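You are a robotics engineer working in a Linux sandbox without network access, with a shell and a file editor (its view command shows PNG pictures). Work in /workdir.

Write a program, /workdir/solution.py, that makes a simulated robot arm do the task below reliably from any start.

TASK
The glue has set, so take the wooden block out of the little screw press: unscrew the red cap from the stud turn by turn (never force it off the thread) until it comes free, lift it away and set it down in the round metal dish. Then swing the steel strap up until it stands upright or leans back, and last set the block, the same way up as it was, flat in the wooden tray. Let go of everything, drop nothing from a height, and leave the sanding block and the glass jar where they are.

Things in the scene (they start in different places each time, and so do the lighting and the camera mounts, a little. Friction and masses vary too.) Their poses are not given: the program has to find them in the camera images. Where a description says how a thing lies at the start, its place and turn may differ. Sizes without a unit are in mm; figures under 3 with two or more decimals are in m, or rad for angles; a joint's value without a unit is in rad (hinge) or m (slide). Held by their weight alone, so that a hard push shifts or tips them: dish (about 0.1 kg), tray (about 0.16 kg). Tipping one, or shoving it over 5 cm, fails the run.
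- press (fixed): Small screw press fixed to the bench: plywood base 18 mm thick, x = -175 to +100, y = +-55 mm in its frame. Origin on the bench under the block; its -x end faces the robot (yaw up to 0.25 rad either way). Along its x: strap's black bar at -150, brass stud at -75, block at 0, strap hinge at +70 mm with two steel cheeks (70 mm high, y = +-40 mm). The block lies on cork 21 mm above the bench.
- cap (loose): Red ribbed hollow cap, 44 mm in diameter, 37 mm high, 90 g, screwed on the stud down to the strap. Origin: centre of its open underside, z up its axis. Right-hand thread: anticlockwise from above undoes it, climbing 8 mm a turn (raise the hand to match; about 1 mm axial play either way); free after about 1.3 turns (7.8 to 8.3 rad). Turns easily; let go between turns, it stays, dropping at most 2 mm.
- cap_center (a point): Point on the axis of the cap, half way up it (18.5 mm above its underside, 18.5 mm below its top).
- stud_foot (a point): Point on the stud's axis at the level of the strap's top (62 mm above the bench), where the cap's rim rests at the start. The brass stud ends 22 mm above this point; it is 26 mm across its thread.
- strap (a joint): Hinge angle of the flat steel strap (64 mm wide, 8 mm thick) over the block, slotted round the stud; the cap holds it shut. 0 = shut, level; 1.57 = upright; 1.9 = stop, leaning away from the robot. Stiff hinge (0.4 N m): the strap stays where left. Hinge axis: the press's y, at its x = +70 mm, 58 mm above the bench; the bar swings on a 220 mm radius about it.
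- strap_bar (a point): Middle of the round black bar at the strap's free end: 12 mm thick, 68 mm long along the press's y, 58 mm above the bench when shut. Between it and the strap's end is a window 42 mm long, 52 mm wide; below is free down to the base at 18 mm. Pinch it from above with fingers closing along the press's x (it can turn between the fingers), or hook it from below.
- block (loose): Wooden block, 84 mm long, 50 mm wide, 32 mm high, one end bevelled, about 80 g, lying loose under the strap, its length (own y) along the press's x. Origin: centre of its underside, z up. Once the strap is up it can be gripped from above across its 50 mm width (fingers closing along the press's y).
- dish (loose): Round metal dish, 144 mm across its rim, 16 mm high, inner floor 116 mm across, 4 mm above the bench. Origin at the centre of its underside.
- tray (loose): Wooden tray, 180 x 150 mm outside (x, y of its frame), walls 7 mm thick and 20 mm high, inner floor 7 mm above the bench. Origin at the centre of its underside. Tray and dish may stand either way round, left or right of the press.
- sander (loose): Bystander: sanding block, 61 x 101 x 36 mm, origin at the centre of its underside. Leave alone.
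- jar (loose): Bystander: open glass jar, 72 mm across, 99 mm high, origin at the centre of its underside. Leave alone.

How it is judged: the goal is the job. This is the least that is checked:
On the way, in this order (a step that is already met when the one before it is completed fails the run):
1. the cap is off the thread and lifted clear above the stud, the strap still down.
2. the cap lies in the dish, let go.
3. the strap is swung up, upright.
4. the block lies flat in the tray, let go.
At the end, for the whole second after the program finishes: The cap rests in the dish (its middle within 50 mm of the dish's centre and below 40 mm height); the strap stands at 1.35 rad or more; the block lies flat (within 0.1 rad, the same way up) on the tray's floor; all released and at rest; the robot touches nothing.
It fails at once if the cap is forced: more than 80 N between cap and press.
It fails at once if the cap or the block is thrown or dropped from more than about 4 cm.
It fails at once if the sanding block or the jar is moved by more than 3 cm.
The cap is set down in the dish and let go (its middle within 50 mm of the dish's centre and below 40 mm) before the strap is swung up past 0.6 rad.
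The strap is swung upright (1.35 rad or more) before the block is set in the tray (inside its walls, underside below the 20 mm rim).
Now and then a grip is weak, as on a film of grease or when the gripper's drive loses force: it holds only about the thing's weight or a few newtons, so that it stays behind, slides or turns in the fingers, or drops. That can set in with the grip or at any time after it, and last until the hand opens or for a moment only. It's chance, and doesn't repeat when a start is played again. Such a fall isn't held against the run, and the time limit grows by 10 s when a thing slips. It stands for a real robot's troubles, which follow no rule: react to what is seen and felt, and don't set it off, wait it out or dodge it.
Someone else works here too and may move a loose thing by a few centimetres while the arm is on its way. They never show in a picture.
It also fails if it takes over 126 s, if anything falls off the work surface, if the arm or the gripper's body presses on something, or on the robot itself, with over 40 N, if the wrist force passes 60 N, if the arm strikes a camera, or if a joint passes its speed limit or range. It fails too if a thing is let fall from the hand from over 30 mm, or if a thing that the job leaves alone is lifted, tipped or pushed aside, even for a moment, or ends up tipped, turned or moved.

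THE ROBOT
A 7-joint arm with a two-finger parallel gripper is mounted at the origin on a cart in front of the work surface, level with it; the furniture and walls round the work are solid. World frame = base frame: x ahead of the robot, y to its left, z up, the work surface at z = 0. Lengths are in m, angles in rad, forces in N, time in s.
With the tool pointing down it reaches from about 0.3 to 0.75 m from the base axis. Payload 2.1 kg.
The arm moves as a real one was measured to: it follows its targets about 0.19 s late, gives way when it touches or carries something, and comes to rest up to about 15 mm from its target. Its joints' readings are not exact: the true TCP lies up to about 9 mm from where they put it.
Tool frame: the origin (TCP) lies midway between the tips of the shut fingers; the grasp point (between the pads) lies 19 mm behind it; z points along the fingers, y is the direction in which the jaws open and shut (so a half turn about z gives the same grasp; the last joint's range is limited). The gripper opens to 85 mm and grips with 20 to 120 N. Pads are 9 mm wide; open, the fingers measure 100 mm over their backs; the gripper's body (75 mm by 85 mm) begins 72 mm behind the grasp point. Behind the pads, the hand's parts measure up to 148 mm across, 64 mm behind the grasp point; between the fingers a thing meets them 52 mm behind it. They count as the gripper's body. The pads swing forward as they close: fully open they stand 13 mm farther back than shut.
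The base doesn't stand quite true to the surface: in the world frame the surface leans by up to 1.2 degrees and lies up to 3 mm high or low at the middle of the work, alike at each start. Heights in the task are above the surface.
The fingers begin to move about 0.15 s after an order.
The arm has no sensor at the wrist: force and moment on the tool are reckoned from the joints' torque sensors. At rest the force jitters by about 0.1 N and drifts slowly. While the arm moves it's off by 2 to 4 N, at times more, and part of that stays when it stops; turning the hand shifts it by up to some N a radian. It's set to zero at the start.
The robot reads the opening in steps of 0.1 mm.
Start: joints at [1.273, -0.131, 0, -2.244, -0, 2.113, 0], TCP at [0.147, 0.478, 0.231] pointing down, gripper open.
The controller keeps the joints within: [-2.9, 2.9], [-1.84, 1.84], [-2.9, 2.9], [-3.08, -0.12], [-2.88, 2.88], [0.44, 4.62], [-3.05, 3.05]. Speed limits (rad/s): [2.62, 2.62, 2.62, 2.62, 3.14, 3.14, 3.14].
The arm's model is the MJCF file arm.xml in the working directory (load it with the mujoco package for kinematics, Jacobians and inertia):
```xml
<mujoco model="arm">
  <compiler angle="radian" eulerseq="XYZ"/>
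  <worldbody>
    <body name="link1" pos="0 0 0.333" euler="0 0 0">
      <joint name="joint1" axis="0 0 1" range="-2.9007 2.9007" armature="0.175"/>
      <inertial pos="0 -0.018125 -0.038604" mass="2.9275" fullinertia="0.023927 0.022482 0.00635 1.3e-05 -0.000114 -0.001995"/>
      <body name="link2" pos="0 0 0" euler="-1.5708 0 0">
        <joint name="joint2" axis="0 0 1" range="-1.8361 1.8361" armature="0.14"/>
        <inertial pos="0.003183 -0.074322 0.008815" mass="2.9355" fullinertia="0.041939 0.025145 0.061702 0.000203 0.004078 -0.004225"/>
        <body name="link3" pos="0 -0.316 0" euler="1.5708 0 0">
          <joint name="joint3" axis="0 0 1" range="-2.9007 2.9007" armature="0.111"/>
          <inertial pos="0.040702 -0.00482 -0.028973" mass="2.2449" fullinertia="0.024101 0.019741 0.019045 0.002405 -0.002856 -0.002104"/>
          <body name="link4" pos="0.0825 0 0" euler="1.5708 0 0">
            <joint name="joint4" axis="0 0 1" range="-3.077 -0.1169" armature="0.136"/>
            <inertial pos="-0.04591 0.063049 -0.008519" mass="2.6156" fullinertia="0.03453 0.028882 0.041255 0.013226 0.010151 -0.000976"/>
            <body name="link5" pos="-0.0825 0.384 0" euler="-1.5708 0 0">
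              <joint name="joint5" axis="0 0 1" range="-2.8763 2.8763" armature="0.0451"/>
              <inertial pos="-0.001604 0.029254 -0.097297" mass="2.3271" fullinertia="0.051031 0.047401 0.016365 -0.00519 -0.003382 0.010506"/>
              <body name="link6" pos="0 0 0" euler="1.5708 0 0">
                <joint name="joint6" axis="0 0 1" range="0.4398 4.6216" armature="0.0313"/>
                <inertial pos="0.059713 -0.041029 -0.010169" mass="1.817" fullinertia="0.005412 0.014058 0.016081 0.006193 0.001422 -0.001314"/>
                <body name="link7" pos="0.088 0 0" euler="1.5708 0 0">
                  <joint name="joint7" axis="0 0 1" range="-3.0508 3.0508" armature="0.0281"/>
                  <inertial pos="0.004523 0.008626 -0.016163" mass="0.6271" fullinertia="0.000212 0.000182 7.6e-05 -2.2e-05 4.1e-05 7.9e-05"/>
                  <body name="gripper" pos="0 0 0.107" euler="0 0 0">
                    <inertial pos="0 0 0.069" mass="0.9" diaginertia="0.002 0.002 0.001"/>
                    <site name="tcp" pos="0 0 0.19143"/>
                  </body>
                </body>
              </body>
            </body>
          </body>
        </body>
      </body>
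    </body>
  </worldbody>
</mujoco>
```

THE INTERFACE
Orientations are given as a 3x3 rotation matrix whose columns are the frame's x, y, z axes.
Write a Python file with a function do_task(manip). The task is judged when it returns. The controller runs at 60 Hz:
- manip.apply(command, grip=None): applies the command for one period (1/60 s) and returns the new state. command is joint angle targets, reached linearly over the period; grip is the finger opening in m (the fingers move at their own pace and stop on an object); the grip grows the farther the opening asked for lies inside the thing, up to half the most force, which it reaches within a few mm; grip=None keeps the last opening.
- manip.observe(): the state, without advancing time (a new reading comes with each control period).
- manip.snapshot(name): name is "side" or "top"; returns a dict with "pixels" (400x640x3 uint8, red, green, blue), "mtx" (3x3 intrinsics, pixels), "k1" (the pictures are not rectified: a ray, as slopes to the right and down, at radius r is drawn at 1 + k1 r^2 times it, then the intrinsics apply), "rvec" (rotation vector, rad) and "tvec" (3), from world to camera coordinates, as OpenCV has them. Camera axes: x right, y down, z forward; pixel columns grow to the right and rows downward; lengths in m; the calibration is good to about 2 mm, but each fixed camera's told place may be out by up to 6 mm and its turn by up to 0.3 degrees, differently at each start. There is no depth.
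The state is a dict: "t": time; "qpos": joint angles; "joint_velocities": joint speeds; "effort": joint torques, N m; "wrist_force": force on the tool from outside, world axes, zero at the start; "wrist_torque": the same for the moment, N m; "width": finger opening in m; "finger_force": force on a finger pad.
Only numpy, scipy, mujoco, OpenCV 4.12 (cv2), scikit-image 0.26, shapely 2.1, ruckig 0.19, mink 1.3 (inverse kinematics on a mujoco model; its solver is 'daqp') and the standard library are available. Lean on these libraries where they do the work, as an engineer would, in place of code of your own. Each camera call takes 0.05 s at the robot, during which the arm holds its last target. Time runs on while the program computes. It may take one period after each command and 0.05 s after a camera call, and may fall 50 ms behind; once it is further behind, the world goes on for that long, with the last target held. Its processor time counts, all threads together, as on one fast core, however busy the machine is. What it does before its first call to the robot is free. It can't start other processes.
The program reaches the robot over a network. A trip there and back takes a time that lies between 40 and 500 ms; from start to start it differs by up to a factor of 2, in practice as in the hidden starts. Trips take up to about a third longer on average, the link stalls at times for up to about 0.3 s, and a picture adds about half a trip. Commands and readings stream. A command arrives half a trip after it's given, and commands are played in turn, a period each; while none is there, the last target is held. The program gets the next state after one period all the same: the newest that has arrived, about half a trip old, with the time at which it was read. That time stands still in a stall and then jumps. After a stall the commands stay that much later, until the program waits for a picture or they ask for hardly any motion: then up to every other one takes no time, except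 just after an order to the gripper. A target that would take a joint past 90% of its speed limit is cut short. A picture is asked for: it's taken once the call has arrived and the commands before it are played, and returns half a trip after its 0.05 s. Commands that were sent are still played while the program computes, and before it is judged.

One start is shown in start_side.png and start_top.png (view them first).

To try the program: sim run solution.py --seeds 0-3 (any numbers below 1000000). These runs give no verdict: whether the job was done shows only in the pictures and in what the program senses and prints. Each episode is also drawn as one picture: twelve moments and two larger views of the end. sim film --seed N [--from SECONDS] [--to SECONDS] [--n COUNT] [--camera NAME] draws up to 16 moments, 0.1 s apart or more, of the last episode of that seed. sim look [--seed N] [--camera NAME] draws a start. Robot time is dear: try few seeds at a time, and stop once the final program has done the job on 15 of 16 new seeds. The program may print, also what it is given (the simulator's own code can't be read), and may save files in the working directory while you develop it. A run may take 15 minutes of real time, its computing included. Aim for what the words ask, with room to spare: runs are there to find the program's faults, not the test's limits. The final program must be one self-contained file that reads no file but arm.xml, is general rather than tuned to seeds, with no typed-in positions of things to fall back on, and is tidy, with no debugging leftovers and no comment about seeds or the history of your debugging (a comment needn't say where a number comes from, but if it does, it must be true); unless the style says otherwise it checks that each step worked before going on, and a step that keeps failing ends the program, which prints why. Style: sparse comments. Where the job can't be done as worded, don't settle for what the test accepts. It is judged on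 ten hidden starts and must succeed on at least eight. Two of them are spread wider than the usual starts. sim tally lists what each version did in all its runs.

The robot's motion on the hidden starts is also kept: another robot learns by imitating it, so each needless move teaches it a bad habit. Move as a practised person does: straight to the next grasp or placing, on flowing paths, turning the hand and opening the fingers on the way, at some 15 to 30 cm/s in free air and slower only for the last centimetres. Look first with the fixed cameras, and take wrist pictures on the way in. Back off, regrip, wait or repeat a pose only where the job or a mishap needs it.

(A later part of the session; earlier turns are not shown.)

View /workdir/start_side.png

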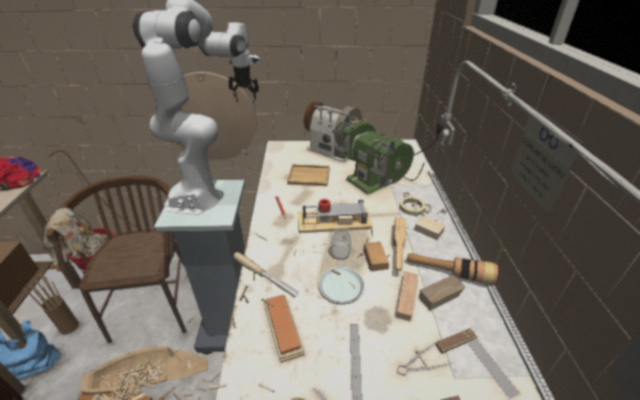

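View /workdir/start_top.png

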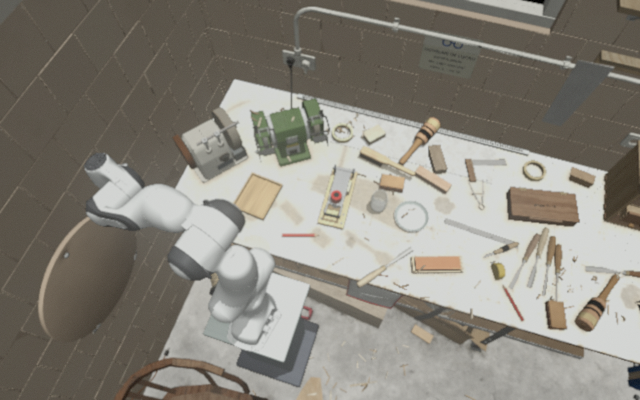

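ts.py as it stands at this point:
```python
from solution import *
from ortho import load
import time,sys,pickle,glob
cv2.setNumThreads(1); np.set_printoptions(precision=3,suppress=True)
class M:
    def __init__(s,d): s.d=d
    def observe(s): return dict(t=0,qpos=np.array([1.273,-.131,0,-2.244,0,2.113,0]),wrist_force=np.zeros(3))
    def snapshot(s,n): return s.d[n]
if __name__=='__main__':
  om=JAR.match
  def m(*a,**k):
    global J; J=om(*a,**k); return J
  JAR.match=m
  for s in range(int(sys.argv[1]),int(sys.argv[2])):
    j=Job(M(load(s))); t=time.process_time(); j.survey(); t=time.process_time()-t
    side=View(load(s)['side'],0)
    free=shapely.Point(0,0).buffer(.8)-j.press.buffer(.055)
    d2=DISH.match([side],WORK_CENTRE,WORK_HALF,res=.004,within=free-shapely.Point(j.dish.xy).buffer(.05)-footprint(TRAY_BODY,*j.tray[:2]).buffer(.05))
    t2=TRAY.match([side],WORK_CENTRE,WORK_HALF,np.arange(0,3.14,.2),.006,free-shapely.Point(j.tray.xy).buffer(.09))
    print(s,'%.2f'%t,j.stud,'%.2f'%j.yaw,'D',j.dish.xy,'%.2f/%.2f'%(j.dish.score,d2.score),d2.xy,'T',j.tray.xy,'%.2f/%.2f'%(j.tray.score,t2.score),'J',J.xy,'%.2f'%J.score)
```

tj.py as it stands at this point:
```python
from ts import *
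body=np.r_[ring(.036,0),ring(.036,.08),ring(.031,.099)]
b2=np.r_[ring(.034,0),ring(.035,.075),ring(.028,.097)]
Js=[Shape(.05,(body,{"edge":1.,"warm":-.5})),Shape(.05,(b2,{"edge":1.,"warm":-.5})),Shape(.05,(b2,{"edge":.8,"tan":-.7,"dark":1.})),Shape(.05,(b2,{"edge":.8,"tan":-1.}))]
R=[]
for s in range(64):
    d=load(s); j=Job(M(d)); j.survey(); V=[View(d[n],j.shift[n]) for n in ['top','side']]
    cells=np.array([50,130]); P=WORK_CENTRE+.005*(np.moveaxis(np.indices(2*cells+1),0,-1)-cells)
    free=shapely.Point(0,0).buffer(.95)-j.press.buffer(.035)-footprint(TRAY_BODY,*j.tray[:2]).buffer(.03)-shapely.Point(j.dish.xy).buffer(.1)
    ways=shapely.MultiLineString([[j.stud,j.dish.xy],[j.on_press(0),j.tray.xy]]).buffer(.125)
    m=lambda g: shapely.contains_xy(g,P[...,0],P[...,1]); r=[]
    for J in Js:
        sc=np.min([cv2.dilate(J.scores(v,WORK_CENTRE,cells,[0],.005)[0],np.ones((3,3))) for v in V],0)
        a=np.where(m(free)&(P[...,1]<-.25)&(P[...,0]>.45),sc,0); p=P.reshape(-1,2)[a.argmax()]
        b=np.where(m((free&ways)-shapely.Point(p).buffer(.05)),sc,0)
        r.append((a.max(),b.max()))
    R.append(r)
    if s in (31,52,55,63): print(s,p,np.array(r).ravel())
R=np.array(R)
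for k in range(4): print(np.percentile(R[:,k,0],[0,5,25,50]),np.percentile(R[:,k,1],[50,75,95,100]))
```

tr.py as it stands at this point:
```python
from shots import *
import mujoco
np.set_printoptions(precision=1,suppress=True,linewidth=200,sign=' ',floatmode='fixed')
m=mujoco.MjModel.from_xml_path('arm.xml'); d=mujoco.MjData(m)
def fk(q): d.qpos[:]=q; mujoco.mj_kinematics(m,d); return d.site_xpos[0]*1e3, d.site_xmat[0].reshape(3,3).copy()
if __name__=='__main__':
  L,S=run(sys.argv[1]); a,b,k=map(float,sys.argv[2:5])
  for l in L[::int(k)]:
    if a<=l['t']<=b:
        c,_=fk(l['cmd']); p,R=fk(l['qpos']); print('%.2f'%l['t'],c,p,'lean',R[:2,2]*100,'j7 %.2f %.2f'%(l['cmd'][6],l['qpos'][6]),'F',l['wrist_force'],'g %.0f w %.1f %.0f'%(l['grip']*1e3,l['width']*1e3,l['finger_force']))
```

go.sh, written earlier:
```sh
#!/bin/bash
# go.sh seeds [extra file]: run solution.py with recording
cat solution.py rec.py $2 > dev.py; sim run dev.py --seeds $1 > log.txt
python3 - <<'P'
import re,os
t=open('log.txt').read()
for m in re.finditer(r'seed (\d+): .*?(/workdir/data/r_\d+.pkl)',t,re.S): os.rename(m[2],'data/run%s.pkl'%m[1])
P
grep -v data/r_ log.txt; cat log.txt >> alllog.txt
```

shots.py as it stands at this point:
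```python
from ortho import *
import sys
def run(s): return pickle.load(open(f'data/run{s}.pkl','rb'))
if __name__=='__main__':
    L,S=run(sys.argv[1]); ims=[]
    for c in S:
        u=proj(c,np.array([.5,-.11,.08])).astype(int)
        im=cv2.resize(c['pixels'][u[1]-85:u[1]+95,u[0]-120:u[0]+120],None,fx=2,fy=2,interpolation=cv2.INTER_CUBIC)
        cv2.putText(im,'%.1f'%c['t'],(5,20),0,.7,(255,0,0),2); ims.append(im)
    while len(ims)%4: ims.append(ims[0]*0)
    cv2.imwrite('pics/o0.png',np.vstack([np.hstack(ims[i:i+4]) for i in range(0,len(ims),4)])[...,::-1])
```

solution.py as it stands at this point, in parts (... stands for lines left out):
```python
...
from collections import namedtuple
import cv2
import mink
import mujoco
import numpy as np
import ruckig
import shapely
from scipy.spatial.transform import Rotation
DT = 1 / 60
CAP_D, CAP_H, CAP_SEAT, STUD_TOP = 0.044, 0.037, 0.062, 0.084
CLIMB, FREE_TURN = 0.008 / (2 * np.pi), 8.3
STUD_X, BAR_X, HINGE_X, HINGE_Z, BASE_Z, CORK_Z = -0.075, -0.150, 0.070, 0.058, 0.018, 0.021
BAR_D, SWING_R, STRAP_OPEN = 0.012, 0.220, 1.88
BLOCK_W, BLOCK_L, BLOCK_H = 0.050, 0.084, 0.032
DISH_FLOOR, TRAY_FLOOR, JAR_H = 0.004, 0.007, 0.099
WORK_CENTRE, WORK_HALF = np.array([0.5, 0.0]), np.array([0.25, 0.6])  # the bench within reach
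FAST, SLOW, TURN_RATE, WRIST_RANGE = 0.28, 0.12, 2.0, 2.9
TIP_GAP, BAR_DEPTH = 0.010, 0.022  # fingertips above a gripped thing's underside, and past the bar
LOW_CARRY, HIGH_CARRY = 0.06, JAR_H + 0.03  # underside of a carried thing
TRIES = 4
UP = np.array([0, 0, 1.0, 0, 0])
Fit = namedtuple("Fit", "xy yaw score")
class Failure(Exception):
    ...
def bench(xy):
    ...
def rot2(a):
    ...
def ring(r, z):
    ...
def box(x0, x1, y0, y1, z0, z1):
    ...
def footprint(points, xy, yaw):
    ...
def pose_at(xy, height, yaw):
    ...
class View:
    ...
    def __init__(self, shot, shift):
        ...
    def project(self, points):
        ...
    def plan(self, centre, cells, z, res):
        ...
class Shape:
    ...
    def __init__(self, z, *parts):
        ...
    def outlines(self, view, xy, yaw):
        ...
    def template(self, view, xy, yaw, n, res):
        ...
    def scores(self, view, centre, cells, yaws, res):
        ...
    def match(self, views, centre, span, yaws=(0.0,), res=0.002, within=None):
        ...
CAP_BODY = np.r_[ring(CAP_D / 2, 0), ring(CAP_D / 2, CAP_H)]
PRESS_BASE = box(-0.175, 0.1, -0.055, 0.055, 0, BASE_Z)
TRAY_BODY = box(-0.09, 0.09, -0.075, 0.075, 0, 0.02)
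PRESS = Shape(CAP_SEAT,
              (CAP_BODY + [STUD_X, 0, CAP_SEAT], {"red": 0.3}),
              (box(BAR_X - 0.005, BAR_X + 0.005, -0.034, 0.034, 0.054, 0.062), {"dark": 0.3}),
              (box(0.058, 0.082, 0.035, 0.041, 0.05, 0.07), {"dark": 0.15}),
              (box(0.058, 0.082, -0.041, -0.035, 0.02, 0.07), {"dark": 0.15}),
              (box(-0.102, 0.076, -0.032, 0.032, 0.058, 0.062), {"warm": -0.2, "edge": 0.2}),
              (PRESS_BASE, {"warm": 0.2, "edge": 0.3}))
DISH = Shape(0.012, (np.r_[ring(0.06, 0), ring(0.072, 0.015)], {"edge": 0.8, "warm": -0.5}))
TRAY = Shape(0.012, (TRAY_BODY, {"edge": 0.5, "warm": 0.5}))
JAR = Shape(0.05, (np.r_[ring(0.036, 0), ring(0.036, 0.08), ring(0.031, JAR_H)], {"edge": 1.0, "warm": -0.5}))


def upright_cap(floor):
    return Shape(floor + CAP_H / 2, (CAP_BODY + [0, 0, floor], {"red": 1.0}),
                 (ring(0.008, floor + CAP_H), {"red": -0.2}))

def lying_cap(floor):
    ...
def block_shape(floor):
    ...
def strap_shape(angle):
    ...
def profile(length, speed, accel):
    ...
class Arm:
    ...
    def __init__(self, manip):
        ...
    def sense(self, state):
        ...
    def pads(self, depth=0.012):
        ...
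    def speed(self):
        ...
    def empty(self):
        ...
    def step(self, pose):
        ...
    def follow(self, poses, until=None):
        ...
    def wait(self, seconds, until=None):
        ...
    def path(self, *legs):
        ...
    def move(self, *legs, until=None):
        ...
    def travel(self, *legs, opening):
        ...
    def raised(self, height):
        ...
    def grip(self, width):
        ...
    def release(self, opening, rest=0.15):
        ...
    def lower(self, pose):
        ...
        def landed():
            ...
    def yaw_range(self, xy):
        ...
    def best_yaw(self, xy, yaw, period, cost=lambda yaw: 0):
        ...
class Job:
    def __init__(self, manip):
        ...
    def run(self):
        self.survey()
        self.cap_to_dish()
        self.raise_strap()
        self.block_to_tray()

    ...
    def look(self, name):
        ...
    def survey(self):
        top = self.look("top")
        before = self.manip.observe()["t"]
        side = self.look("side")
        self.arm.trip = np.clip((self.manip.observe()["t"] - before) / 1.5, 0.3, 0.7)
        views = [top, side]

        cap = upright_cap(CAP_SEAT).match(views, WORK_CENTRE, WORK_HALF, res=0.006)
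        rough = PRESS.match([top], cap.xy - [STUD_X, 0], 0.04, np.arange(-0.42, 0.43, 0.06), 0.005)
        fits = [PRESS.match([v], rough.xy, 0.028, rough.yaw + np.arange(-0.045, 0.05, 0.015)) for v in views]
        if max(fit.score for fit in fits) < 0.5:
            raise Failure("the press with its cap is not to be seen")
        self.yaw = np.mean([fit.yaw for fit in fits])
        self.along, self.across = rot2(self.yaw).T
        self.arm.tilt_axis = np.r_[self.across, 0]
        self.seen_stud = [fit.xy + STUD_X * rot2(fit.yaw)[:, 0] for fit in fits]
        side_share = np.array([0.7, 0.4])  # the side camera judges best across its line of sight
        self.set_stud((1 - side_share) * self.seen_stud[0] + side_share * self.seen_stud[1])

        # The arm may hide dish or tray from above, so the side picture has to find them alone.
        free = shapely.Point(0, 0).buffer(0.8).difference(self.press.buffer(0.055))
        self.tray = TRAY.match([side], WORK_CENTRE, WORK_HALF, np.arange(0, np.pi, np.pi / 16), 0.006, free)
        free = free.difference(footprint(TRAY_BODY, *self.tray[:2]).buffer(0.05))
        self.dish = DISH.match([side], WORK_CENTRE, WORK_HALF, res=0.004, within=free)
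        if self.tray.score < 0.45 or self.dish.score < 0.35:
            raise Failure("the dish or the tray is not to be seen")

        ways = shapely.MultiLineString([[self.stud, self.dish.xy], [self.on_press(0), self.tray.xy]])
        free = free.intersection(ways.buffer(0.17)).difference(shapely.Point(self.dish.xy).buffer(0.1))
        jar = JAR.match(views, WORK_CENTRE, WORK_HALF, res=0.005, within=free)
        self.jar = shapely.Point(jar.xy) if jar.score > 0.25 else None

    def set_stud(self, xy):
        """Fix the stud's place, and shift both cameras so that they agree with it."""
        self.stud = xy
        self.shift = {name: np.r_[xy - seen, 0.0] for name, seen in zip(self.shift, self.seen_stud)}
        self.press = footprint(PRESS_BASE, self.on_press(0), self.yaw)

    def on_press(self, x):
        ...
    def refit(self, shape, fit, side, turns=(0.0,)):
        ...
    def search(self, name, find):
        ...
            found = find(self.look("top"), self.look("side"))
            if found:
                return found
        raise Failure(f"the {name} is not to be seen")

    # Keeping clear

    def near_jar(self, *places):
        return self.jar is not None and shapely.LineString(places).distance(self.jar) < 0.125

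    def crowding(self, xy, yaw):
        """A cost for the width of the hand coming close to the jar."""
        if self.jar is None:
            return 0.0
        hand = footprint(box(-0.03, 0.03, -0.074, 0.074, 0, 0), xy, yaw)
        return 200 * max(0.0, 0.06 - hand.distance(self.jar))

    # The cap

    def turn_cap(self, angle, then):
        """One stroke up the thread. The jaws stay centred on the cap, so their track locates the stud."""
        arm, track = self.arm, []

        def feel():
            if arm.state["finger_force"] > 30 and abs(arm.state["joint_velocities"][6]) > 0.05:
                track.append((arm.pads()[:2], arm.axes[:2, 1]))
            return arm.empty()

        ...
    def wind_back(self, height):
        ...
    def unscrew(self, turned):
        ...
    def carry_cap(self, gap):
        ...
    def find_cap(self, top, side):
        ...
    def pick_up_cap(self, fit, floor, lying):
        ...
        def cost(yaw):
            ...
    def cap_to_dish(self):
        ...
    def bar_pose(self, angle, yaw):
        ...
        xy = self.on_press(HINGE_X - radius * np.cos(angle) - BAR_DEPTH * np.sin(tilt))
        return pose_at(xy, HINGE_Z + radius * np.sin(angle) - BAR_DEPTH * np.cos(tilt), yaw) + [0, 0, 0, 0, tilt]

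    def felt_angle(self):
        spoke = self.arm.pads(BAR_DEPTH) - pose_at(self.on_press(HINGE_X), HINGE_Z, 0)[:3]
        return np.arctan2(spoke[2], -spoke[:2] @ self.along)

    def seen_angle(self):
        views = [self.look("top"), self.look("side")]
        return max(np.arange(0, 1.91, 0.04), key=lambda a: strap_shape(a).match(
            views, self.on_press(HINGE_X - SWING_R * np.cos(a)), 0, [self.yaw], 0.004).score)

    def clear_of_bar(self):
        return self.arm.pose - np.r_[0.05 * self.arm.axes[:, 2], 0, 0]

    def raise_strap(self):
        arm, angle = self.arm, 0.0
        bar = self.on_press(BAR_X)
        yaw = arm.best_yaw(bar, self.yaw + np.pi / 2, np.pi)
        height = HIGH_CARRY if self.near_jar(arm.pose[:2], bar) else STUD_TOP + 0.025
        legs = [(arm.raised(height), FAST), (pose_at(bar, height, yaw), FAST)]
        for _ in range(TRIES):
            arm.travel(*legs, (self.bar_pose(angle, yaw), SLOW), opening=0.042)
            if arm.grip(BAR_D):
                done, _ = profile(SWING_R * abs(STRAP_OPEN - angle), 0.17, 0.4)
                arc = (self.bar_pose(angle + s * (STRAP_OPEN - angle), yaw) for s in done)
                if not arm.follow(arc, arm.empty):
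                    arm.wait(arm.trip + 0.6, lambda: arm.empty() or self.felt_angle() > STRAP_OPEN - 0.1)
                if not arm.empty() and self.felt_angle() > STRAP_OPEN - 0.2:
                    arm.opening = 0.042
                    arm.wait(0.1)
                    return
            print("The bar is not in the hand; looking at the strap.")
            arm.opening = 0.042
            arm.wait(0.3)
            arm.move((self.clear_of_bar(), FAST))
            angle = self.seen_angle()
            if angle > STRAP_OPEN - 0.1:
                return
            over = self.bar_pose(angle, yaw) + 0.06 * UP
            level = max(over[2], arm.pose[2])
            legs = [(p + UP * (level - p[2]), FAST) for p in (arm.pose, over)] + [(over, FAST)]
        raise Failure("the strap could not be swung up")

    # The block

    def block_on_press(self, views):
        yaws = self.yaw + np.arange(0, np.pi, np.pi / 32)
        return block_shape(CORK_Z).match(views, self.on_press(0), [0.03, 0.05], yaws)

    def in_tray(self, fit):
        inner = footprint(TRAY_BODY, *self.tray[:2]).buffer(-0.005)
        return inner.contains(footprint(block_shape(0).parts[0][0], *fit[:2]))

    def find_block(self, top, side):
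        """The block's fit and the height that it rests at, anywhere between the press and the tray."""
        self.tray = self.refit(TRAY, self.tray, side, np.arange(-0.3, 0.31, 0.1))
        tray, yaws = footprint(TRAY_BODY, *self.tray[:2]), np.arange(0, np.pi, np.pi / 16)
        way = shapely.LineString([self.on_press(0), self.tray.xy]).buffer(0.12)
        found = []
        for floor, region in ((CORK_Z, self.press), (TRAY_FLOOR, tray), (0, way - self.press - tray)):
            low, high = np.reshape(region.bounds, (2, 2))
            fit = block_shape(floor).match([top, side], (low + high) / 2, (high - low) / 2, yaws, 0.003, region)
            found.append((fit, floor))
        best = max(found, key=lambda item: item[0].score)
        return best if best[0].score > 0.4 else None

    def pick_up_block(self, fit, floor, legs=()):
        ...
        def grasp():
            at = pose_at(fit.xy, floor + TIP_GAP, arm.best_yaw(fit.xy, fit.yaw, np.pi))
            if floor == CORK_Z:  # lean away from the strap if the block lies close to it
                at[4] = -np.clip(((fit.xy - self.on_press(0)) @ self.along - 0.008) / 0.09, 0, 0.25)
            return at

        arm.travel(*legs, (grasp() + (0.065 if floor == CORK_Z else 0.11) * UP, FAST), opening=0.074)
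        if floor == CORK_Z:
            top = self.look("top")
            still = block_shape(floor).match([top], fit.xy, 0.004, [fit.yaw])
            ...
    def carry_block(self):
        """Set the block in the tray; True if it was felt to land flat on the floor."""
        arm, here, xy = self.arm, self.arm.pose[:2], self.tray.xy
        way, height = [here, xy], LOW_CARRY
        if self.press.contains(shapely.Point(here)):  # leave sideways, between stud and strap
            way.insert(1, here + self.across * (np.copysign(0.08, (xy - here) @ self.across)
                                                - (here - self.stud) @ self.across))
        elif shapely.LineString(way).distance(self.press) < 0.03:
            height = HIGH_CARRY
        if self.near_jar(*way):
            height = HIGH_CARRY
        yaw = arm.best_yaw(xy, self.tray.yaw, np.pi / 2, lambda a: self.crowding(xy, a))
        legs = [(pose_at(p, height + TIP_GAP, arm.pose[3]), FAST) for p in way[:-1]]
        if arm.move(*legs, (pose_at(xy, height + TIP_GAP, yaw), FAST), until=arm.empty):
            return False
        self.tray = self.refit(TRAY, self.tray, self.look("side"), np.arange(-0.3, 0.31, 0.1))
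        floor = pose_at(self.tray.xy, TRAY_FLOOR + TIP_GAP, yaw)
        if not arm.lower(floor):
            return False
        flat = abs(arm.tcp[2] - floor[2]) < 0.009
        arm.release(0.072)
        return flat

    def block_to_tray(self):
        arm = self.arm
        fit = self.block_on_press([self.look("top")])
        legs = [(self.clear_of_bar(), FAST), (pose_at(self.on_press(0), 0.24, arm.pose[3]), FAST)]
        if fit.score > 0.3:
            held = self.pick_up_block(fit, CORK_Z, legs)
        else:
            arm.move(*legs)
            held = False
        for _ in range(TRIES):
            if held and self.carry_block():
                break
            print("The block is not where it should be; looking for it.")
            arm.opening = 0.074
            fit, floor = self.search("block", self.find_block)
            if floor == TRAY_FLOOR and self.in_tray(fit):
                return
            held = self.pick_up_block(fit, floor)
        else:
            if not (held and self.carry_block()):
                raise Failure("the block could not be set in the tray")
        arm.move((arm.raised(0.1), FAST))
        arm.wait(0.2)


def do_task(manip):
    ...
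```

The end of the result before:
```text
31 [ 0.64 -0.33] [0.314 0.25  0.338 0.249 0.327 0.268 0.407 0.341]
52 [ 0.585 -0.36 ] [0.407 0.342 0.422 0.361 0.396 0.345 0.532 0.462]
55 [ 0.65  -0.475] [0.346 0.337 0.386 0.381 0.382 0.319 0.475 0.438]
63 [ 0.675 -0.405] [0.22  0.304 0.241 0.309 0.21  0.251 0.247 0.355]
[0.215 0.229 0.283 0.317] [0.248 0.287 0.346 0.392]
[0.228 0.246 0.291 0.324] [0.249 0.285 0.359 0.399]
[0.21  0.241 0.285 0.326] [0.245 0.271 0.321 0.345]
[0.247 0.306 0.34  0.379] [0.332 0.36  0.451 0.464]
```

```bash
cd /workdir; cat > tj.py <<'E'
from ts import *
b2=np.r_[ring(.034,0),ring(.035,.075),ring(.028,.097)]
J=Shape(.05,(b2,{"edge":.8,"tan":-.5,"dark":1.}))
R=[]
for s in range(64):
    d=load(s); j=Job(M(d)); j.survey(); V=[View(d[n],j.shift[n]) for n in ['top','side']]
    cells=np.array([50,130]); P=WORK_CENTRE+.005*(np.moveaxis(np.indices(2*cells+1),0,-1)-cells)
    free=shapely.Point(0,0).buffer(.95)-j.press.buffer(.036)-footprint(TRAY_BODY,*j.tray[:2]).buffer(.036)-shapely.Point(j.dish.xy).buffer(.108)
    m=lambda g: shapely.contains_xy(g,P[...,0],P[...,1])
    S=[J.scores(v,WORK_CENTRE,cells,[0],.005)[0] for v in V]; r=[]
    for sc in (S[0],np.mean(S,0)):
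        a=np.where(m(free)&(P[...,1]<-.3)&(P[...,0]>.45)&(P[...,0]<.71),sc,0); p=P.reshape(-1,2)[a.argmax()]
        r+=[a.max()]+[np.where(m((free&shapely.LineString(w).buffer(.11,cap_style='flat'))-shapely.Point(p).buffer(.05)),sc,0).max() for w in ([j.stud,j.dish.xy],[j.on_press(0),j.tray.xy])]
    R.append(r)
    if s in (31,52): print(np.array(r))
print(np.percentile(R,[0,5,25,50,75,95,100],axis=0))
E
OMP_NUM_THREADS=1 python3 tj.py
```

```text
[0.315 0.256 0.223 0.267 0.101 0.244]
[0.336 0.374 0.328 0.349 0.249 0.164]
[[0.212 0.14  0.    0.174 0.048 0.01 ]
 [0.233 0.141 0.168 0.209 0.072 0.102]
 [0.263 0.167 0.199 0.266 0.101 0.19 ]
 [0.311 0.188 0.23  0.308 0.132 0.214]
 [0.336 0.222 0.252 0.342 0.18  0.24 ]
 [0.386 0.267 0.336 0.358 0.253 0.277]
 [0.433 0.403 0.396 0.395 0.276 0.293]]
```

```bash
cd /workdir; python3 - <<'E'
s=open('solution.py').read()
a=s.index("        # The arm may hide dish"); b=s.index("    def set_stud")
s=s[:a]+'''        for view, shift in zip(views, self.shift.values()):
            view.eye += shift

        # The arm may hide dish or tray from above, so the side picture has to find them alone.
        free = shapely.Point(0, 0).buffer(0.8) - self.press.buffer(0.036)
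        self.tray = TRAY.match([side], WORK_CENTRE, WORK_HALF, np.arange(0, np.pi, np.pi / 16), 0.006, free)
        free -= footprint(TRAY_BODY, *self.tray[:2]).buffer(0.036)
        other_side = shapely.box(0, self.stud[1], 1, np.sign(self.stud[1] - self.tray.xy[1]))
        self.dish = DISH.match([side], WORK_CENTRE, WORK_HALF, res=0.004, within=free & other_side)
        if self.dish.score < 0.45:
            self.dish = DISH.match([side], WORK_CENTRE, WORK_HALF, res=0.004, within=free)
        if self.tray.score < 0.45 or self.dish.score < 0.35:
            raise Failure("the dish or the tray is not to be seen")

        # Glass shows faintly: whatever might be the jar near the hand's ways is treated as the jar.
        dish = shapely.Point(self.dish.xy)
        free -= dish.buffer(0.108)
        ways = [shapely.LineString(way).buffer(0.1, cap_style="flat")
                for way in ([self.stud, self.dish.xy], self.block_way(self.on_press(0)))]
        suspects = [JAR.match(views, WORK_CENTRE, WORK_HALF, res=0.005, within=free & region)
                    for region in (*ways, dish.buffer(0.14))]
        self.jars = [shapely.Point(jar.xy) for jar in suspects
                     if jar.score > 0.18 and JAR.match([top], jar.xy, 0.005, res=0.005).score > 0.19]

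'''+s[b:]
s=s.replace("self.seen_stud[1])\n\n        for view","self.seen_stud[1])\n        for view")
a=s.index("JAR = Shape"); b=s.index("\n",a)
s=s[:a]+'''JAR = Shape(0.05, (np.r_[ring(0.034, 0), ring(0.035, 0.075), ring(0.028, JAR_H)],
                   {"edge": 0.8, "tan": -0.5, "dark": 1.0}))'''+s[b:]
a=s.index("    def near_jar"); b=s.index("    # The cap\n")
s=s[:a]+'''    def near_jar(self, *places):
        return any(shapely.LineString(places).distance(jar) < 0.11 for jar in self.jars)

    def crowding(self, xy, yaw):
        """A cost for the width of the hand coming close to the jar."""
        hand = footprint(box(-0.03, 0.03, -0.074, 0.074, 0, 0), xy, yaw)
        return sum(200 * max(0.0, 0.055 - hand.distance(jar)) for jar in self.jars)

    def block_way(self, start):
        """The way to the tray; it leaves the press sideways, between stud and strap."""
        if not self.press.contains(shapely.Point(start)):
            return [start, self.tray.xy]
        out = np.copysign(0.08, (self.tray.xy - start) @ self.across) - (start - self.stud) @ self.across
        return [start, start + out * self.across, self.tray.xy]

'''+s[b:]
a=s.index("        arm, here, xy = self.arm, self.arm.pose[:2], self.tray.xy"); b=s.index("        yaw = arm.best_yaw(xy, self.tray.yaw")
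s=s[:a]+'''        arm, xy = self.arm, self.tray.xy
        way = self.block_way(arm.pose[:2])
        over_press = len(way) == 2 and shapely.LineString(way).distance(self.press) < 0.02
        height = HIGH_CARRY if over_press or self.near_jar(*way) else LOW_CARRY
'''+s[b:]
open('solution.py','w').write(s)
E
cat >> rec.py <<'E'
def _tr(cls,name,extra=lambda s:''):
    f=getattr(cls,name)
    def g(s,*a,**k):
        r=f(s,*a,**k); arm=getattr(s,'arm',s); print('%.1f'%arm.state['t'],name,'' if r is None else str(r).replace('np.float64','').replace('array',''),extra(s)); return r
    setattr(cls,name,g)
_tr(Job,'set_stud',lambda s:s.stud); _tr(Job,'survey',lambda s:'dish %s tray %s jars %d'%(s.dish.xy,s.tray.xy,len(s.jars)))
for n in ['refit','find_cap','find_block','seen_angle']: _tr(Job,n)
_tr(Job,'block_on_press',lambda s:(s.on_press(0),round(s.yaw+1.571,2))); _tr(Job,'raise_strap',lambda s:'%.2f'%s.felt_angle())
_tr(Arm,'grip',lambda s:'w %.4f off %s'%(s.state['width'],s.tcp-s.pose[:3])); _tr(Arm,'lower',lambda s:'h %.4f off %s'%(s.tcp[2]-bench(s.tcp[:2]),s.tcp-s.pose[:3]))
_run=Job.run
def _run2(s):
    try: _run(s)
    finally: s.look('top'); s.look('side')
Job.run=_run2
E
./go.sh 0,3,31,52
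```

```text
seed 0: ran (39.39 s, 0.48 s of it while the program computed)
  peaks (forces smoothed over 0.04 s; joint_speed as a share of its limit): {'wrist_N': 9.57, 'joint_speed': 0.64}
  printed:
    0.0 set_stud  [ 0.4881 -0.1103]
    0.0 survey  dish [0.496 0.104] tray [ 0.542 -0.438] jars 0
    5.6 grip True w 0.0403 off [-0.0015 -0.0008  0.0011]
    8.0 set_stud  [ 0.4922 -0.1099]
    11.3 grip True w 0.0414 off [ 0.0075 -0.0017 -0.0016]
    15.3 set_stud  [ 0.4952 -0.1103]
    17.2 refit Fit(xy=([0.502, 0.098]), yaw=(0.0), score=0.47821491956710815) 
    19.3 lower True h 0.0128 off [-0.0064 -0.0001  0.0113]
    22.9 grip True w 0.0090 off [-0.0017 -0.0015  0.0002]
    26.5 raise_strap  1.80
    26.5 block_on_press Fit(xy=([ 0.5659, -0.1287]), yaw=(1.3232963267948965), score=0.49879583716392517) (array([ 0.5679, -0.1287]), np.float64(1.32))
    29.1 block_on_press Fit(xy=([ 0.5679, -0.1267]), yaw=(1.2251215563702154), score=0.4113006591796875) (array([ 0.5679, -0.1287]), np.float64(1.32))
    31.6 grip True w 0.0475 off [-0.0008 -0.0018  0.0023]
    33.8 refit Fit(xy=([ 0.548, -0.444]), yaw=(-0.09999999999999998), score=0.7321059107780457) 
    35.6 lower True h 0.0188 off [-0.0071  0.0074  0.009 ]
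seed 3: ran (41.66 s, 0.43 s of it while the program computed)
  peaks (forces smoothed over 0.04 s; joint_speed as a share of its limit): {'wrist_N': 9.26, 'joint_speed': 0.64}; upsets: ['dish was moved 25 mm at 2.4 s']
  printed:
    0.0 set_stud  [ 0.5312 -0.2035]
    0.0 survey  dish [0.436 0.224] tray [ 0.488 -0.408] jars 0
    6.0 grip True w 0.0413 off [-0.0001  0.0041  0.0016]
    8.3 set_stud  [ 0.5332 -0.1997]
    11.7 grip True w 0.0417 off [ 0.0065 -0.0022 -0.0016]
    15.7 set_stud  [ 0.5357 -0.2   ]
    18.6 refit Fit(xy=([0.43 , 0.257]), yaw=(0.0), score=0.3809574842453003) 
    20.7 lower True h 0.0136 off [-0.004  -0.0052  0.0123]
    25.4 grip True w 0.0090 off [-0.0009  0.0006  0.0002]
    28.8 raise_strap  1.80
    28.8 block_on_press Fit(xy=([ 0.6086, -0.1992]), yaw=(1.7064710972195778), score=0.4819885790348053) (array([ 0.6106, -0.1972]), np.float64(1.61))
    31.4 block_on_press Fit(xy=([ 0.6106, -0.1992]), yaw=(1.6082963267948966), score=0.44772690534591675) (array([ 0.6106, -0.1972]), np.float64(1.61))
    33.6 grip True w 0.0475 off [0.0006 0.0048 0.0024]
    35.8 refit Fit(xy=([ 0.494, -0.408]), yaw=(0.10000000000000003), score=0.6661635041236877) 
    37.8 lower True h 0.0179 off [-0.0031  0.0043  0.0158]
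seed 31: ran (41.85 s, 0.42 s of it while the program computed)
  peaks (forces smoothed over 0.04 s; joint_speed as a share of its limit): {'wrist_N': 10.74, 'joint_speed': 0.64}; upsets: ['dish was moved 18 mm at 5.5 s']
  printed:
    0.0 set_stud  [ 0.3976 -0.2697]
    0.0 survey  dish [ 0.536 -0.444] tray [0.398 0.18 ] jars 2
    6.0 grip True w 0.0391 off [-0.0015  0.0008  0.0009]
    8.4 set_stud  [ 0.403  -0.2716]
    11.8 grip True w 0.0415 off [ 0.0059 -0.0052 -0.0033]
    15.9 set_stud  [ 0.406  -0.2731]
    17.9 refit Fit(xy=([ 0.545, -0.426]), yaw=(0.0), score=0.6605464816093445) 
    20.1 lower True h 0.0126 off [-0.004   0.0026  0.0134]
    24.0 grip True w 0.0090 off [-0.0017  0.004   0.    ]
    27.4 raise_strap  1.81
    27.4 block_on_press Fit(xy=([ 0.4826, -0.2652]), yaw=(1.7739710972195777), score=0.6733439564704895) (array([ 0.4806, -0.2652]), np.float64(1.68))
    30.1 block_on_press Fit(xy=([ 0.5006, -0.2792]), yaw=(0.10500000000000005), score=0.47580069303512573) (array([ 0.4806, -0.2652]), np.float64(1.68))
    32.4 grip True w 0.0475 off [-0.0004  0.002   0.0021]
    35.4 refit Fit(xy=([0.404, 0.177]), yaw=(3.045243112740431), score=0.7802388072013855) 
    38.0 lower True h 0.0186 off [-0.0018  0.0013  0.0157]
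seed 52: ran (42.42 s, 0.42 s of it while the program computed)
  peaks (forces smoothed over 0.04 s; joint_speed as a share of its limit): {'wrist_N': 9.11, 'joint_speed': 0.64}
  printed:
    0.0 set_stud  [ 0.4774 -0.2382]
    0.0 survey  dish [0.412 0.248] tray [ 0.518 -0.492] jars 2
    6.0 grip True w 0.0414 off [-0.0017  0.0001  0.0009]
    8.3 set_stud  [ 0.4762 -0.2375]
    11.7 grip True w 0.0413 off [ 0.003  -0.0027 -0.0006]
    15.7 set_stud  [ 0.4784 -0.2382]
    18.7 refit Fit(xy=([0.412, 0.248]), yaw=(0.0), score=0.7055822610855103) 
    20.9 lower True h 0.0143 off [-0.0024 -0.0034  0.0081]
    25.7 grip True w 0.0090 off [-0.0017  0.0005  0.0003]
    29.2 raise_strap  1.80
    29.2 block_on_press Fit(xy=([ 0.5534, -0.2385]), yaw=(1.5932963267948965), score=0.7111824750900269) (array([ 0.5534, -0.2365]), np.float64(1.59))
    31.6 block_on_press Fit(xy=([ 0.5534, -0.2385]), yaw=(1.5932963267948965), score=0.5630571842193604) (array([ 0.5534, -0.2365]), np.float64(1.59))
    33.9 grip True w 0.0475 off [0.0005 0.004  0.0022]
    36.2 refit Fit(xy=([ 0.521, -0.492]), yaw=(3.045243112740431), score=0.8397778272628784) 
    38.8 lower True h 0.0184 off [-0.0021  0.0041  0.0176]
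seed 0 drawn, picture: /workdir/pics/film_75_0.png
seed 3 drawn, picture: /workdir/pics/film_75_3.png
seed 31 drawn, picture: /workdir/pics/film_75_31.png
seed 52 drawn, picture: /workdir/pics/film_75_52.png
4 run
```

```bash
cd /workdir; cat > multi.py <<'E'
from shots import *
rows=[]
for s in sys.argv[1].split(','):
    L,S=run(s); r=[]
    for k in map(int,sys.argv[2].split(',')):
        c=S[k]; u=proj(c,np.array([.5,-.13,.05])).astype(int)
        im=cv2.resize(c['pixels'][u[1]-75:u[1]+85,u[0]-115:u[0]+115],None,fx=2,fy=2,interpolation=cv2.INTER_CUBIC)
        r.append(cv2.putText(im,'%s: %.1f'%(s,c['t']),(5,20),0,.7,(255,0,0),2))
    rows+=r
while len(rows)%4: rows.append(rows[0]*0)
cv2.imwrite('pics/o0.png',np.vstack([np.hstack(rows[i:i+4]) for i in range(0,len(rows),4)])[...,::-1])
E
python3 multi.py 0,3,31,52 2,4,-2,-1; python3 tr.py 52 35.9 42 8; python3 tr.py 3 14.5 22 12
```

View /workdir/pics/o0.png

```text
36.02 [ 518.7 -488.9  138.6] [ 535.4 -396.3  142.4] lean [ 1.7 -0.2] j7 -2.13 -2.12 F [ 0.5 -0.2 -0.5] g 32 w 47.5 63
36.14 [ 518.0 -492.0  138.5] [ 527.0 -428.3  142.6] lean [ 1.6 -0.2] j7 -2.13 -2.13 F [ 0.5 -0.9 -1.8] g 32 w 47.5 63
36.66 [ 518.0 -492.0  137.8] [ 518.1 -489.8  137.1] lean [ 1.5 -0.2] j7 -2.13 -2.13 F [ 0.9 -0.6 -2.0] g 32 w 47.5 63
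36.79 [ 518.2 -492.0  130.0] [ 519.1 -489.8  137.3] lean [ 1.5 -0.2] j7 -2.13 -2.13 F [ 0.6 -0.1 -1.9] g 32 w 47.5 63
36.93 [ 518.6 -492.0  114.9] [ 519.4 -489.9  137.8] lean [ 1.5 -0.2] j7 -2.13 -2.13 F [ 0.7 -0.1 -1.6] g 32 w 47.5 63
37.07 [ 519.0 -492.0   99.0] [ 519.3 -489.8  137.4] lean [ 1.5 -0.2] j7 -2.13 -2.13 F [ 0.5  0.0 -1.7] g 32 w 47.5 63
37.21 [ 519.4 -492.0   83.0] [ 518.8 -489.3  134.8] lean [ 1.2  0.1] j7 -2.13 -2.13 F [ 0.5 -0.1 -0.7] g 32 w 47.5 63
37.28 [ 519.8 -492.0   67.1] [ 517.9 -488.5  130.6] lean [ 0.8  0.5] j7 -2.13 -2.13 F [ 0.8 -0.0 -0.1] g 32 w 47.5 63
37.44 [ 520.2 -492.0   51.1] [ 516.3 -486.9  114.9] lean [-0.3  1.5] j7 -2.13 -2.13 F [-0.4 -0.4 -0.4] g 32 w 47.5 63
37.59 [ 520.6 -492.0   35.2] [ 517.3 -487.8   95.7] lean [-0.5  1.6] j7 -2.13 -2.13 F [-0.1 -0.9 -1.0] g 32 w 47.5 63
37.73 [ 520.9 -492.0   22.8] [ 518.2 -488.4   77.2] lean [-0.5  1.7] j7 -2.13 -2.13 F [-0.6 -0.4 -1.2] g 32 w 47.5 63
37.84 [ 521.0 -492.0   18.9] [ 518.6 -488.6   63.8] lean [-0.6  1.7] j7 -2.13 -2.13 F [-0.8 -0.5 -0.5] g 32 w 47.5 63
37.98 [ 521.0 -492.0   16.3] [ 518.9 -488.7   47.1] lean [-0.6  1.7] j7 -2.13 -2.13 F [ 0.2 -0.4 -0.6] g 32 w 47.5 63
38.09 [ 521.0 -492.0   13.6] [ 519.0 -488.6   34.9] lean [-0.6  1.7] j7 -2.13 -2.13 F [ 0.6  0.3 -0.9] g 32 w 47.5 63
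38.25 [ 521.0 -492.0   11.0] [ 518.7 -487.9   21.6] lean [-0.8  1.9] j7 -2.13 -2.13 F [ 0.5 -0.1 -1.6] g 32 w 47.5 63
38.32 [ 521.0 -492.0    8.3] [ 518.5 -487.7   18.8] lean [-0.8  1.9] j7 -2.13 -2.13 F [-0.0 -0.2 -1.4] g 32 w 47.5 63
38.54 [ 521.0 -492.0    5.7] [ 518.9 -487.9   18.1] lean [-0.7  1.8] j7 -2.13 -2.13 F [-0.1 -0.1 -0.1] g 32 w 47.5 63
38.65 [ 521.0 -492.0    3.0] [ 519.0 -487.9   18.1] lean [-0.7  1.8] j7 -2.13 -2.13 F [-0.2 -0.1  0.7] g 32 w 47.5 63
38.79 [ 521.0 -492.0    0.4] [ 518.9 -487.9   18.0] lean [-0.7  1.8] j7 -2.13 -2.13 F [-0.3  0.1  1.7] g 32 w 47.5 63
38.93 [ 519.7 -489.4   11.6] [ 518.9 -487.9   17.9] lean [-0.7  1.8] j7 -2.13 -2.13 F [-0.6  0.4  3.1] g 72 w 47.5 63
38.97 [ 518.9 -487.9   18.0] [ 518.9 -487.9   17.9] lean [-0.7  1.8] j7 -2.13 -2.13 F [-0.6  0.4  3.4] g 72 w 47.5 63
39.17 [ 518.9 -487.9   18.1] [ 519.0 -488.0   17.9] lean [-0.7  1.8] j7 -2.13 -2.13 F [-0.8  0.7  5.6] g 72 w 47.5 64
39.33 [ 518.9 -487.9   22.1] [ 519.0 -488.0   17.8] lean [-0.7  1.8] j7 -2.13 -2.13 F [-1.1  0.9  6.6] g 72 w 47.5 64
39.45 [ 518.9 -487.9   37.0] [ 519.2 -487.9   16.6] lean [-0.6  1.7] j7 -2.13 -2.13 F [ 0.0 -0.7 -0.9] g 72 w 62.1 0
39.53 [ 518.9 -487.9   60.3] [ 519.5 -487.5   16.6] lean [-0.6  1.7] j7 -2.13 -2.13 F [ 0.2 -0.6 -0.4] g 72 w 71.8 0
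39.74 [ 518.9 -487.9   83.1] [ 520.1 -487.1   16.6] lean [-0.6  1.7] j7 -2.13 -2.13 F [ 0.1 -0.7 -0.6] g 72 w 72.0 0
39.87 [ 518.9 -487.9   96.5] [ 520.5 -487.4   17.8] lean [-0.5  1.5] j7 -2.13 -2.13 F [ 0.2 -0.7 -1.5] g 72 w 72.0 0
40.00 [ 518.9 -487.9   99.6] [ 523.1 -489.8   25.9] lean [ 0.4  0.8] j7 -2.13 -2.13 F [ 0.7 -0.4 -1.7] g 72 w 72.0 0
40.14 [ 518.9 -487.9   99.6] [ 525.9 -492.3   45.7] lean [ 1.3 -0.1] j7 -2.13 -2.13 F [ 0.9 -1.3 -1.1] g 72 w 72.0 0
14.64 [ 533.2 -200.0   86.2] [ 534.5 -200.7   82.9] lean [ 0.1  0.1] j7 -2.04 -0.99 F [-2.8 -2.1 -0.6] g 26 w 41.7 64
14.84 [ 533.2 -200.0   86.7] [ 534.8 -200.8   83.5] lean [ 0.2  0.1] j7 -2.44 -1.39 F [-1.3 -2.1  0.2] g 26 w 41.7 64
14.93 [ 533.2 -200.0   87.1] [ 535.0 -200.9   83.8] lean [ 0.2  0.1] j7 -2.76 -1.56 F [-1.7 -1.7 -0.4] g 26 w 41.7 64
15.20 [ 533.2 -200.0   87.9] [ 535.7 -201.2   84.4] lean [ 0.4  0.0] j7 -2.89 -2.07 F [-1.0 -1.1  0.7] g 26 w 41.7 64
15.42 [ 533.2 -200.0   97.8] [ 536.2 -201.3   84.8] lean [ 0.5 -0.0] j7 -2.90 -2.36 F [-0.7 -0.7  0.1] g 26 w 41.7 64
15.61 [ 533.2 -200.0  108.2] [ 536.6 -201.1   85.2] lean [ 0.5 -0.0] j7 -2.90 -2.63 F [-1.9  0.5  0.8] g 26 w 41.7 64
15.80 [ 533.2 -200.0  109.2] [ 536.8 -201.1   85.4] lean [ 0.6 -0.0] j7 -2.90 -2.81 F [ 0.0  0.0  0.6] g 26 w 41.7 64
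16.03 [ 533.2 -200.0  109.2] [ 537.0 -201.1   87.4] lean [ 0.7 -0.1] j7 -2.90 -2.88 F [-0.9 -0.9 -2.2] g 26 w 41.7 63
16.23 [ 533.2 -200.0  109.6] [ 537.3 -201.2   96.7] lean [ 0.7 -0.0] j7 -2.90 -2.89 F [-1.3 -1.0 -1.1] g 26 w 41.7 64
16.39 [ 533.2 -200.0  121.1] [ 537.7 -201.4  102.9] lean [ 0.9 -0.1] j7 -2.90 -2.89 F [-1.6 -0.9 -1.0] g 26 w 41.7 64
16.64 [ 532.5 -196.9  132.1] [ 537.6 -201.3  103.8] lean [ 0.9 -0.1] j7 -2.90 -2.89 F [-1.8 -0.9 -1.6] g 26 w 41.7 64
16.82 [ 526.8 -172.1  129.3] [ 537.0 -201.1  106.3] lean [ 0.7 -0.0] j7 -2.86 -2.89 F [-2.2 -1.1 -2.5] g 26 w 41.7 64
17.04 [ 515.6 -123.4  123.2] [ 537.4 -200.9  119.7] lean [ 0.6  0.0] j7 -2.78 -2.89 F [-1.9 -0.5 -1.4] g 26 w 41.7 64
17.20 [503.2 -69.2 116.3] [ 538.3 -196.4  126.8] lean [ 0.9 -0.1] j7 -2.68 -2.89 F [-1.3 -0.5 -0.7] g 26 w 41.7 64
17.41 [490.8 -15.1 109.5] [ 532.9 -167.6  122.8] lean [-0.7  0.5] j7 -2.57 -2.86 F [-2.6 -0.7 -1.2] g 26 w 41.7 64
17.63 [ 478.4   39.0  102.6] [ 520.1 -104.7  114.1] lean [-2.6  0.8] j7 -2.46 -2.76 F [-1.3 -0.7 -1.8] g 26 w 41.7 64
17.78 [ 466.0   93.2   95.8] [510.2 -60.7 109.2] lean [-2.8  0.7] j7 -2.34 -2.68 F [-1.5  0.0 -2.6] g 26 w 41.7 64
17.99 [ 453.5  147.3   88.9] [495.2  -3.8 102.8] lean [-2.8  0.3] j7 -2.23 -2.57 F [-1.5 -0.3 -2.0] g 26 w 41.7 64
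18.24 [ 442.4  196.1   82.8] [ 477.6   63.2   95.1] lean [-2.6 -0.1] j7 -2.12 -2.43 F [-1.0 -1.7 -1.2] g 26 w 41.7 64
18.44 [ 436.7  220.9   79.6] [ 463.4  116.9   90.1] lean [-2.3 -0.3] j7 -2.07 -2.31 F [-1.2 -1.7 -2.7] g 26 w 41.7 64
19.16 [ 436.0  224.0   79.2] [ 430.2  221.2   79.7] lean [-1.6 -0.5] j7 -2.07 -2.08 F [-1.9 -0.4 -2.4] g 26 w 41.7 64
19.38 [ 435.2  228.4   72.2] [ 431.3  220.3   79.9] lean [-1.5 -0.5] j7 -2.06 -2.08 F [-2.1 -0.5 -1.8] g 26 w 41.7 64
19.57 [ 433.0  240.5   53.0] [ 431.3  220.3   79.9] lean [-1.5 -0.5] j7 -2.03 -2.08 F [-2.1 -0.5 -1.8] g 26 w 41.7 64
19.77 [ 430.8  252.6   33.7] [ 431.8  221.1   78.0] lean [-1.4 -0.4] j7 -2.01 -2.08 F [-1.7 -0.9 -1.1] g 26 w 41.7 64
19.98 [ 430.0  257.0   26.0] [ 430.0  229.7   64.1] lean [-1.0 -0.3] j7 -2.00 -2.07 F [-1.5  0.6 -0.6] g 26 w 41.7 64
20.19 [ 430.0  257.0   22.1] [ 426.4  241.5   44.6] lean [-1.1 -0.3] j7 -2.00 -2.04 F [-2.4 -0.4 -1.3] g 26 w 41.7 64
20.38 [ 430.0  257.0   18.1] [ 424.7  249.3   30.6] lean [-1.5 -0.5] j7 -2.00 -2.03 F [-3.3  0.0 -2.2] g 26 w 41.7 64
20.56 [ 430.0  257.0   14.1] [ 425.4  251.4   25.1] lean [-1.6 -0.6] j7 -2.00 -2.02 F [-2.5 -0.2 -2.4] g 26 w 41.7 64
20.78 [ 429.6  256.5   11.9] [ 426.4  252.0   23.2] lean [-1.5 -0.6] j7 -2.00 -2.02 F [-3.3 -0.6 -0.0] g 65 w 41.7 64
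20.98 [ 426.0  251.8   23.1] [ 427.0  252.4   23.1] lean [-1.3 -0.4] j7 -2.01 -2.02 F [-3.6 -0.9  2.5] g 65 w 41.7 64
21.18 [ 426.0  251.8   23.5] [ 427.7  252.8   23.0] lean [-1.0 -0.3] j7 -2.01 -2.02 F [-4.2 -1.4  4.9] g 65 w 41.7 64
21.38 [ 426.0  251.8   37.5] [ 427.4  252.5   22.1] lean [-1.2 -0.4] j7 -2.01 -2.02 F [-2.7 -0.5 -1.0] g 65 w 61.4 0
21.59 [ 426.0  251.8   74.3] [ 427.6  252.0   22.1] lean [-1.1 -0.4] j7 -2.01 -2.02 F [-2.5 -0.4 -1.3] g 65 w 65.0 0
21.76 [ 426.2  248.6  108.3] [ 427.8  252.2   22.6] lean [-1.1 -0.3] j7 -2.01 -2.02 F [-2.5 -0.4 -1.5] g 65 w 65.0 0
21.99 [ 428.2  223.1  118.1] [ 431.1  254.0   39.7] lean [-0.2  0.2] j7 -2.00 -2.02 F [-2.1 -0.2 -3.0] g 65 w 65.0 0
```

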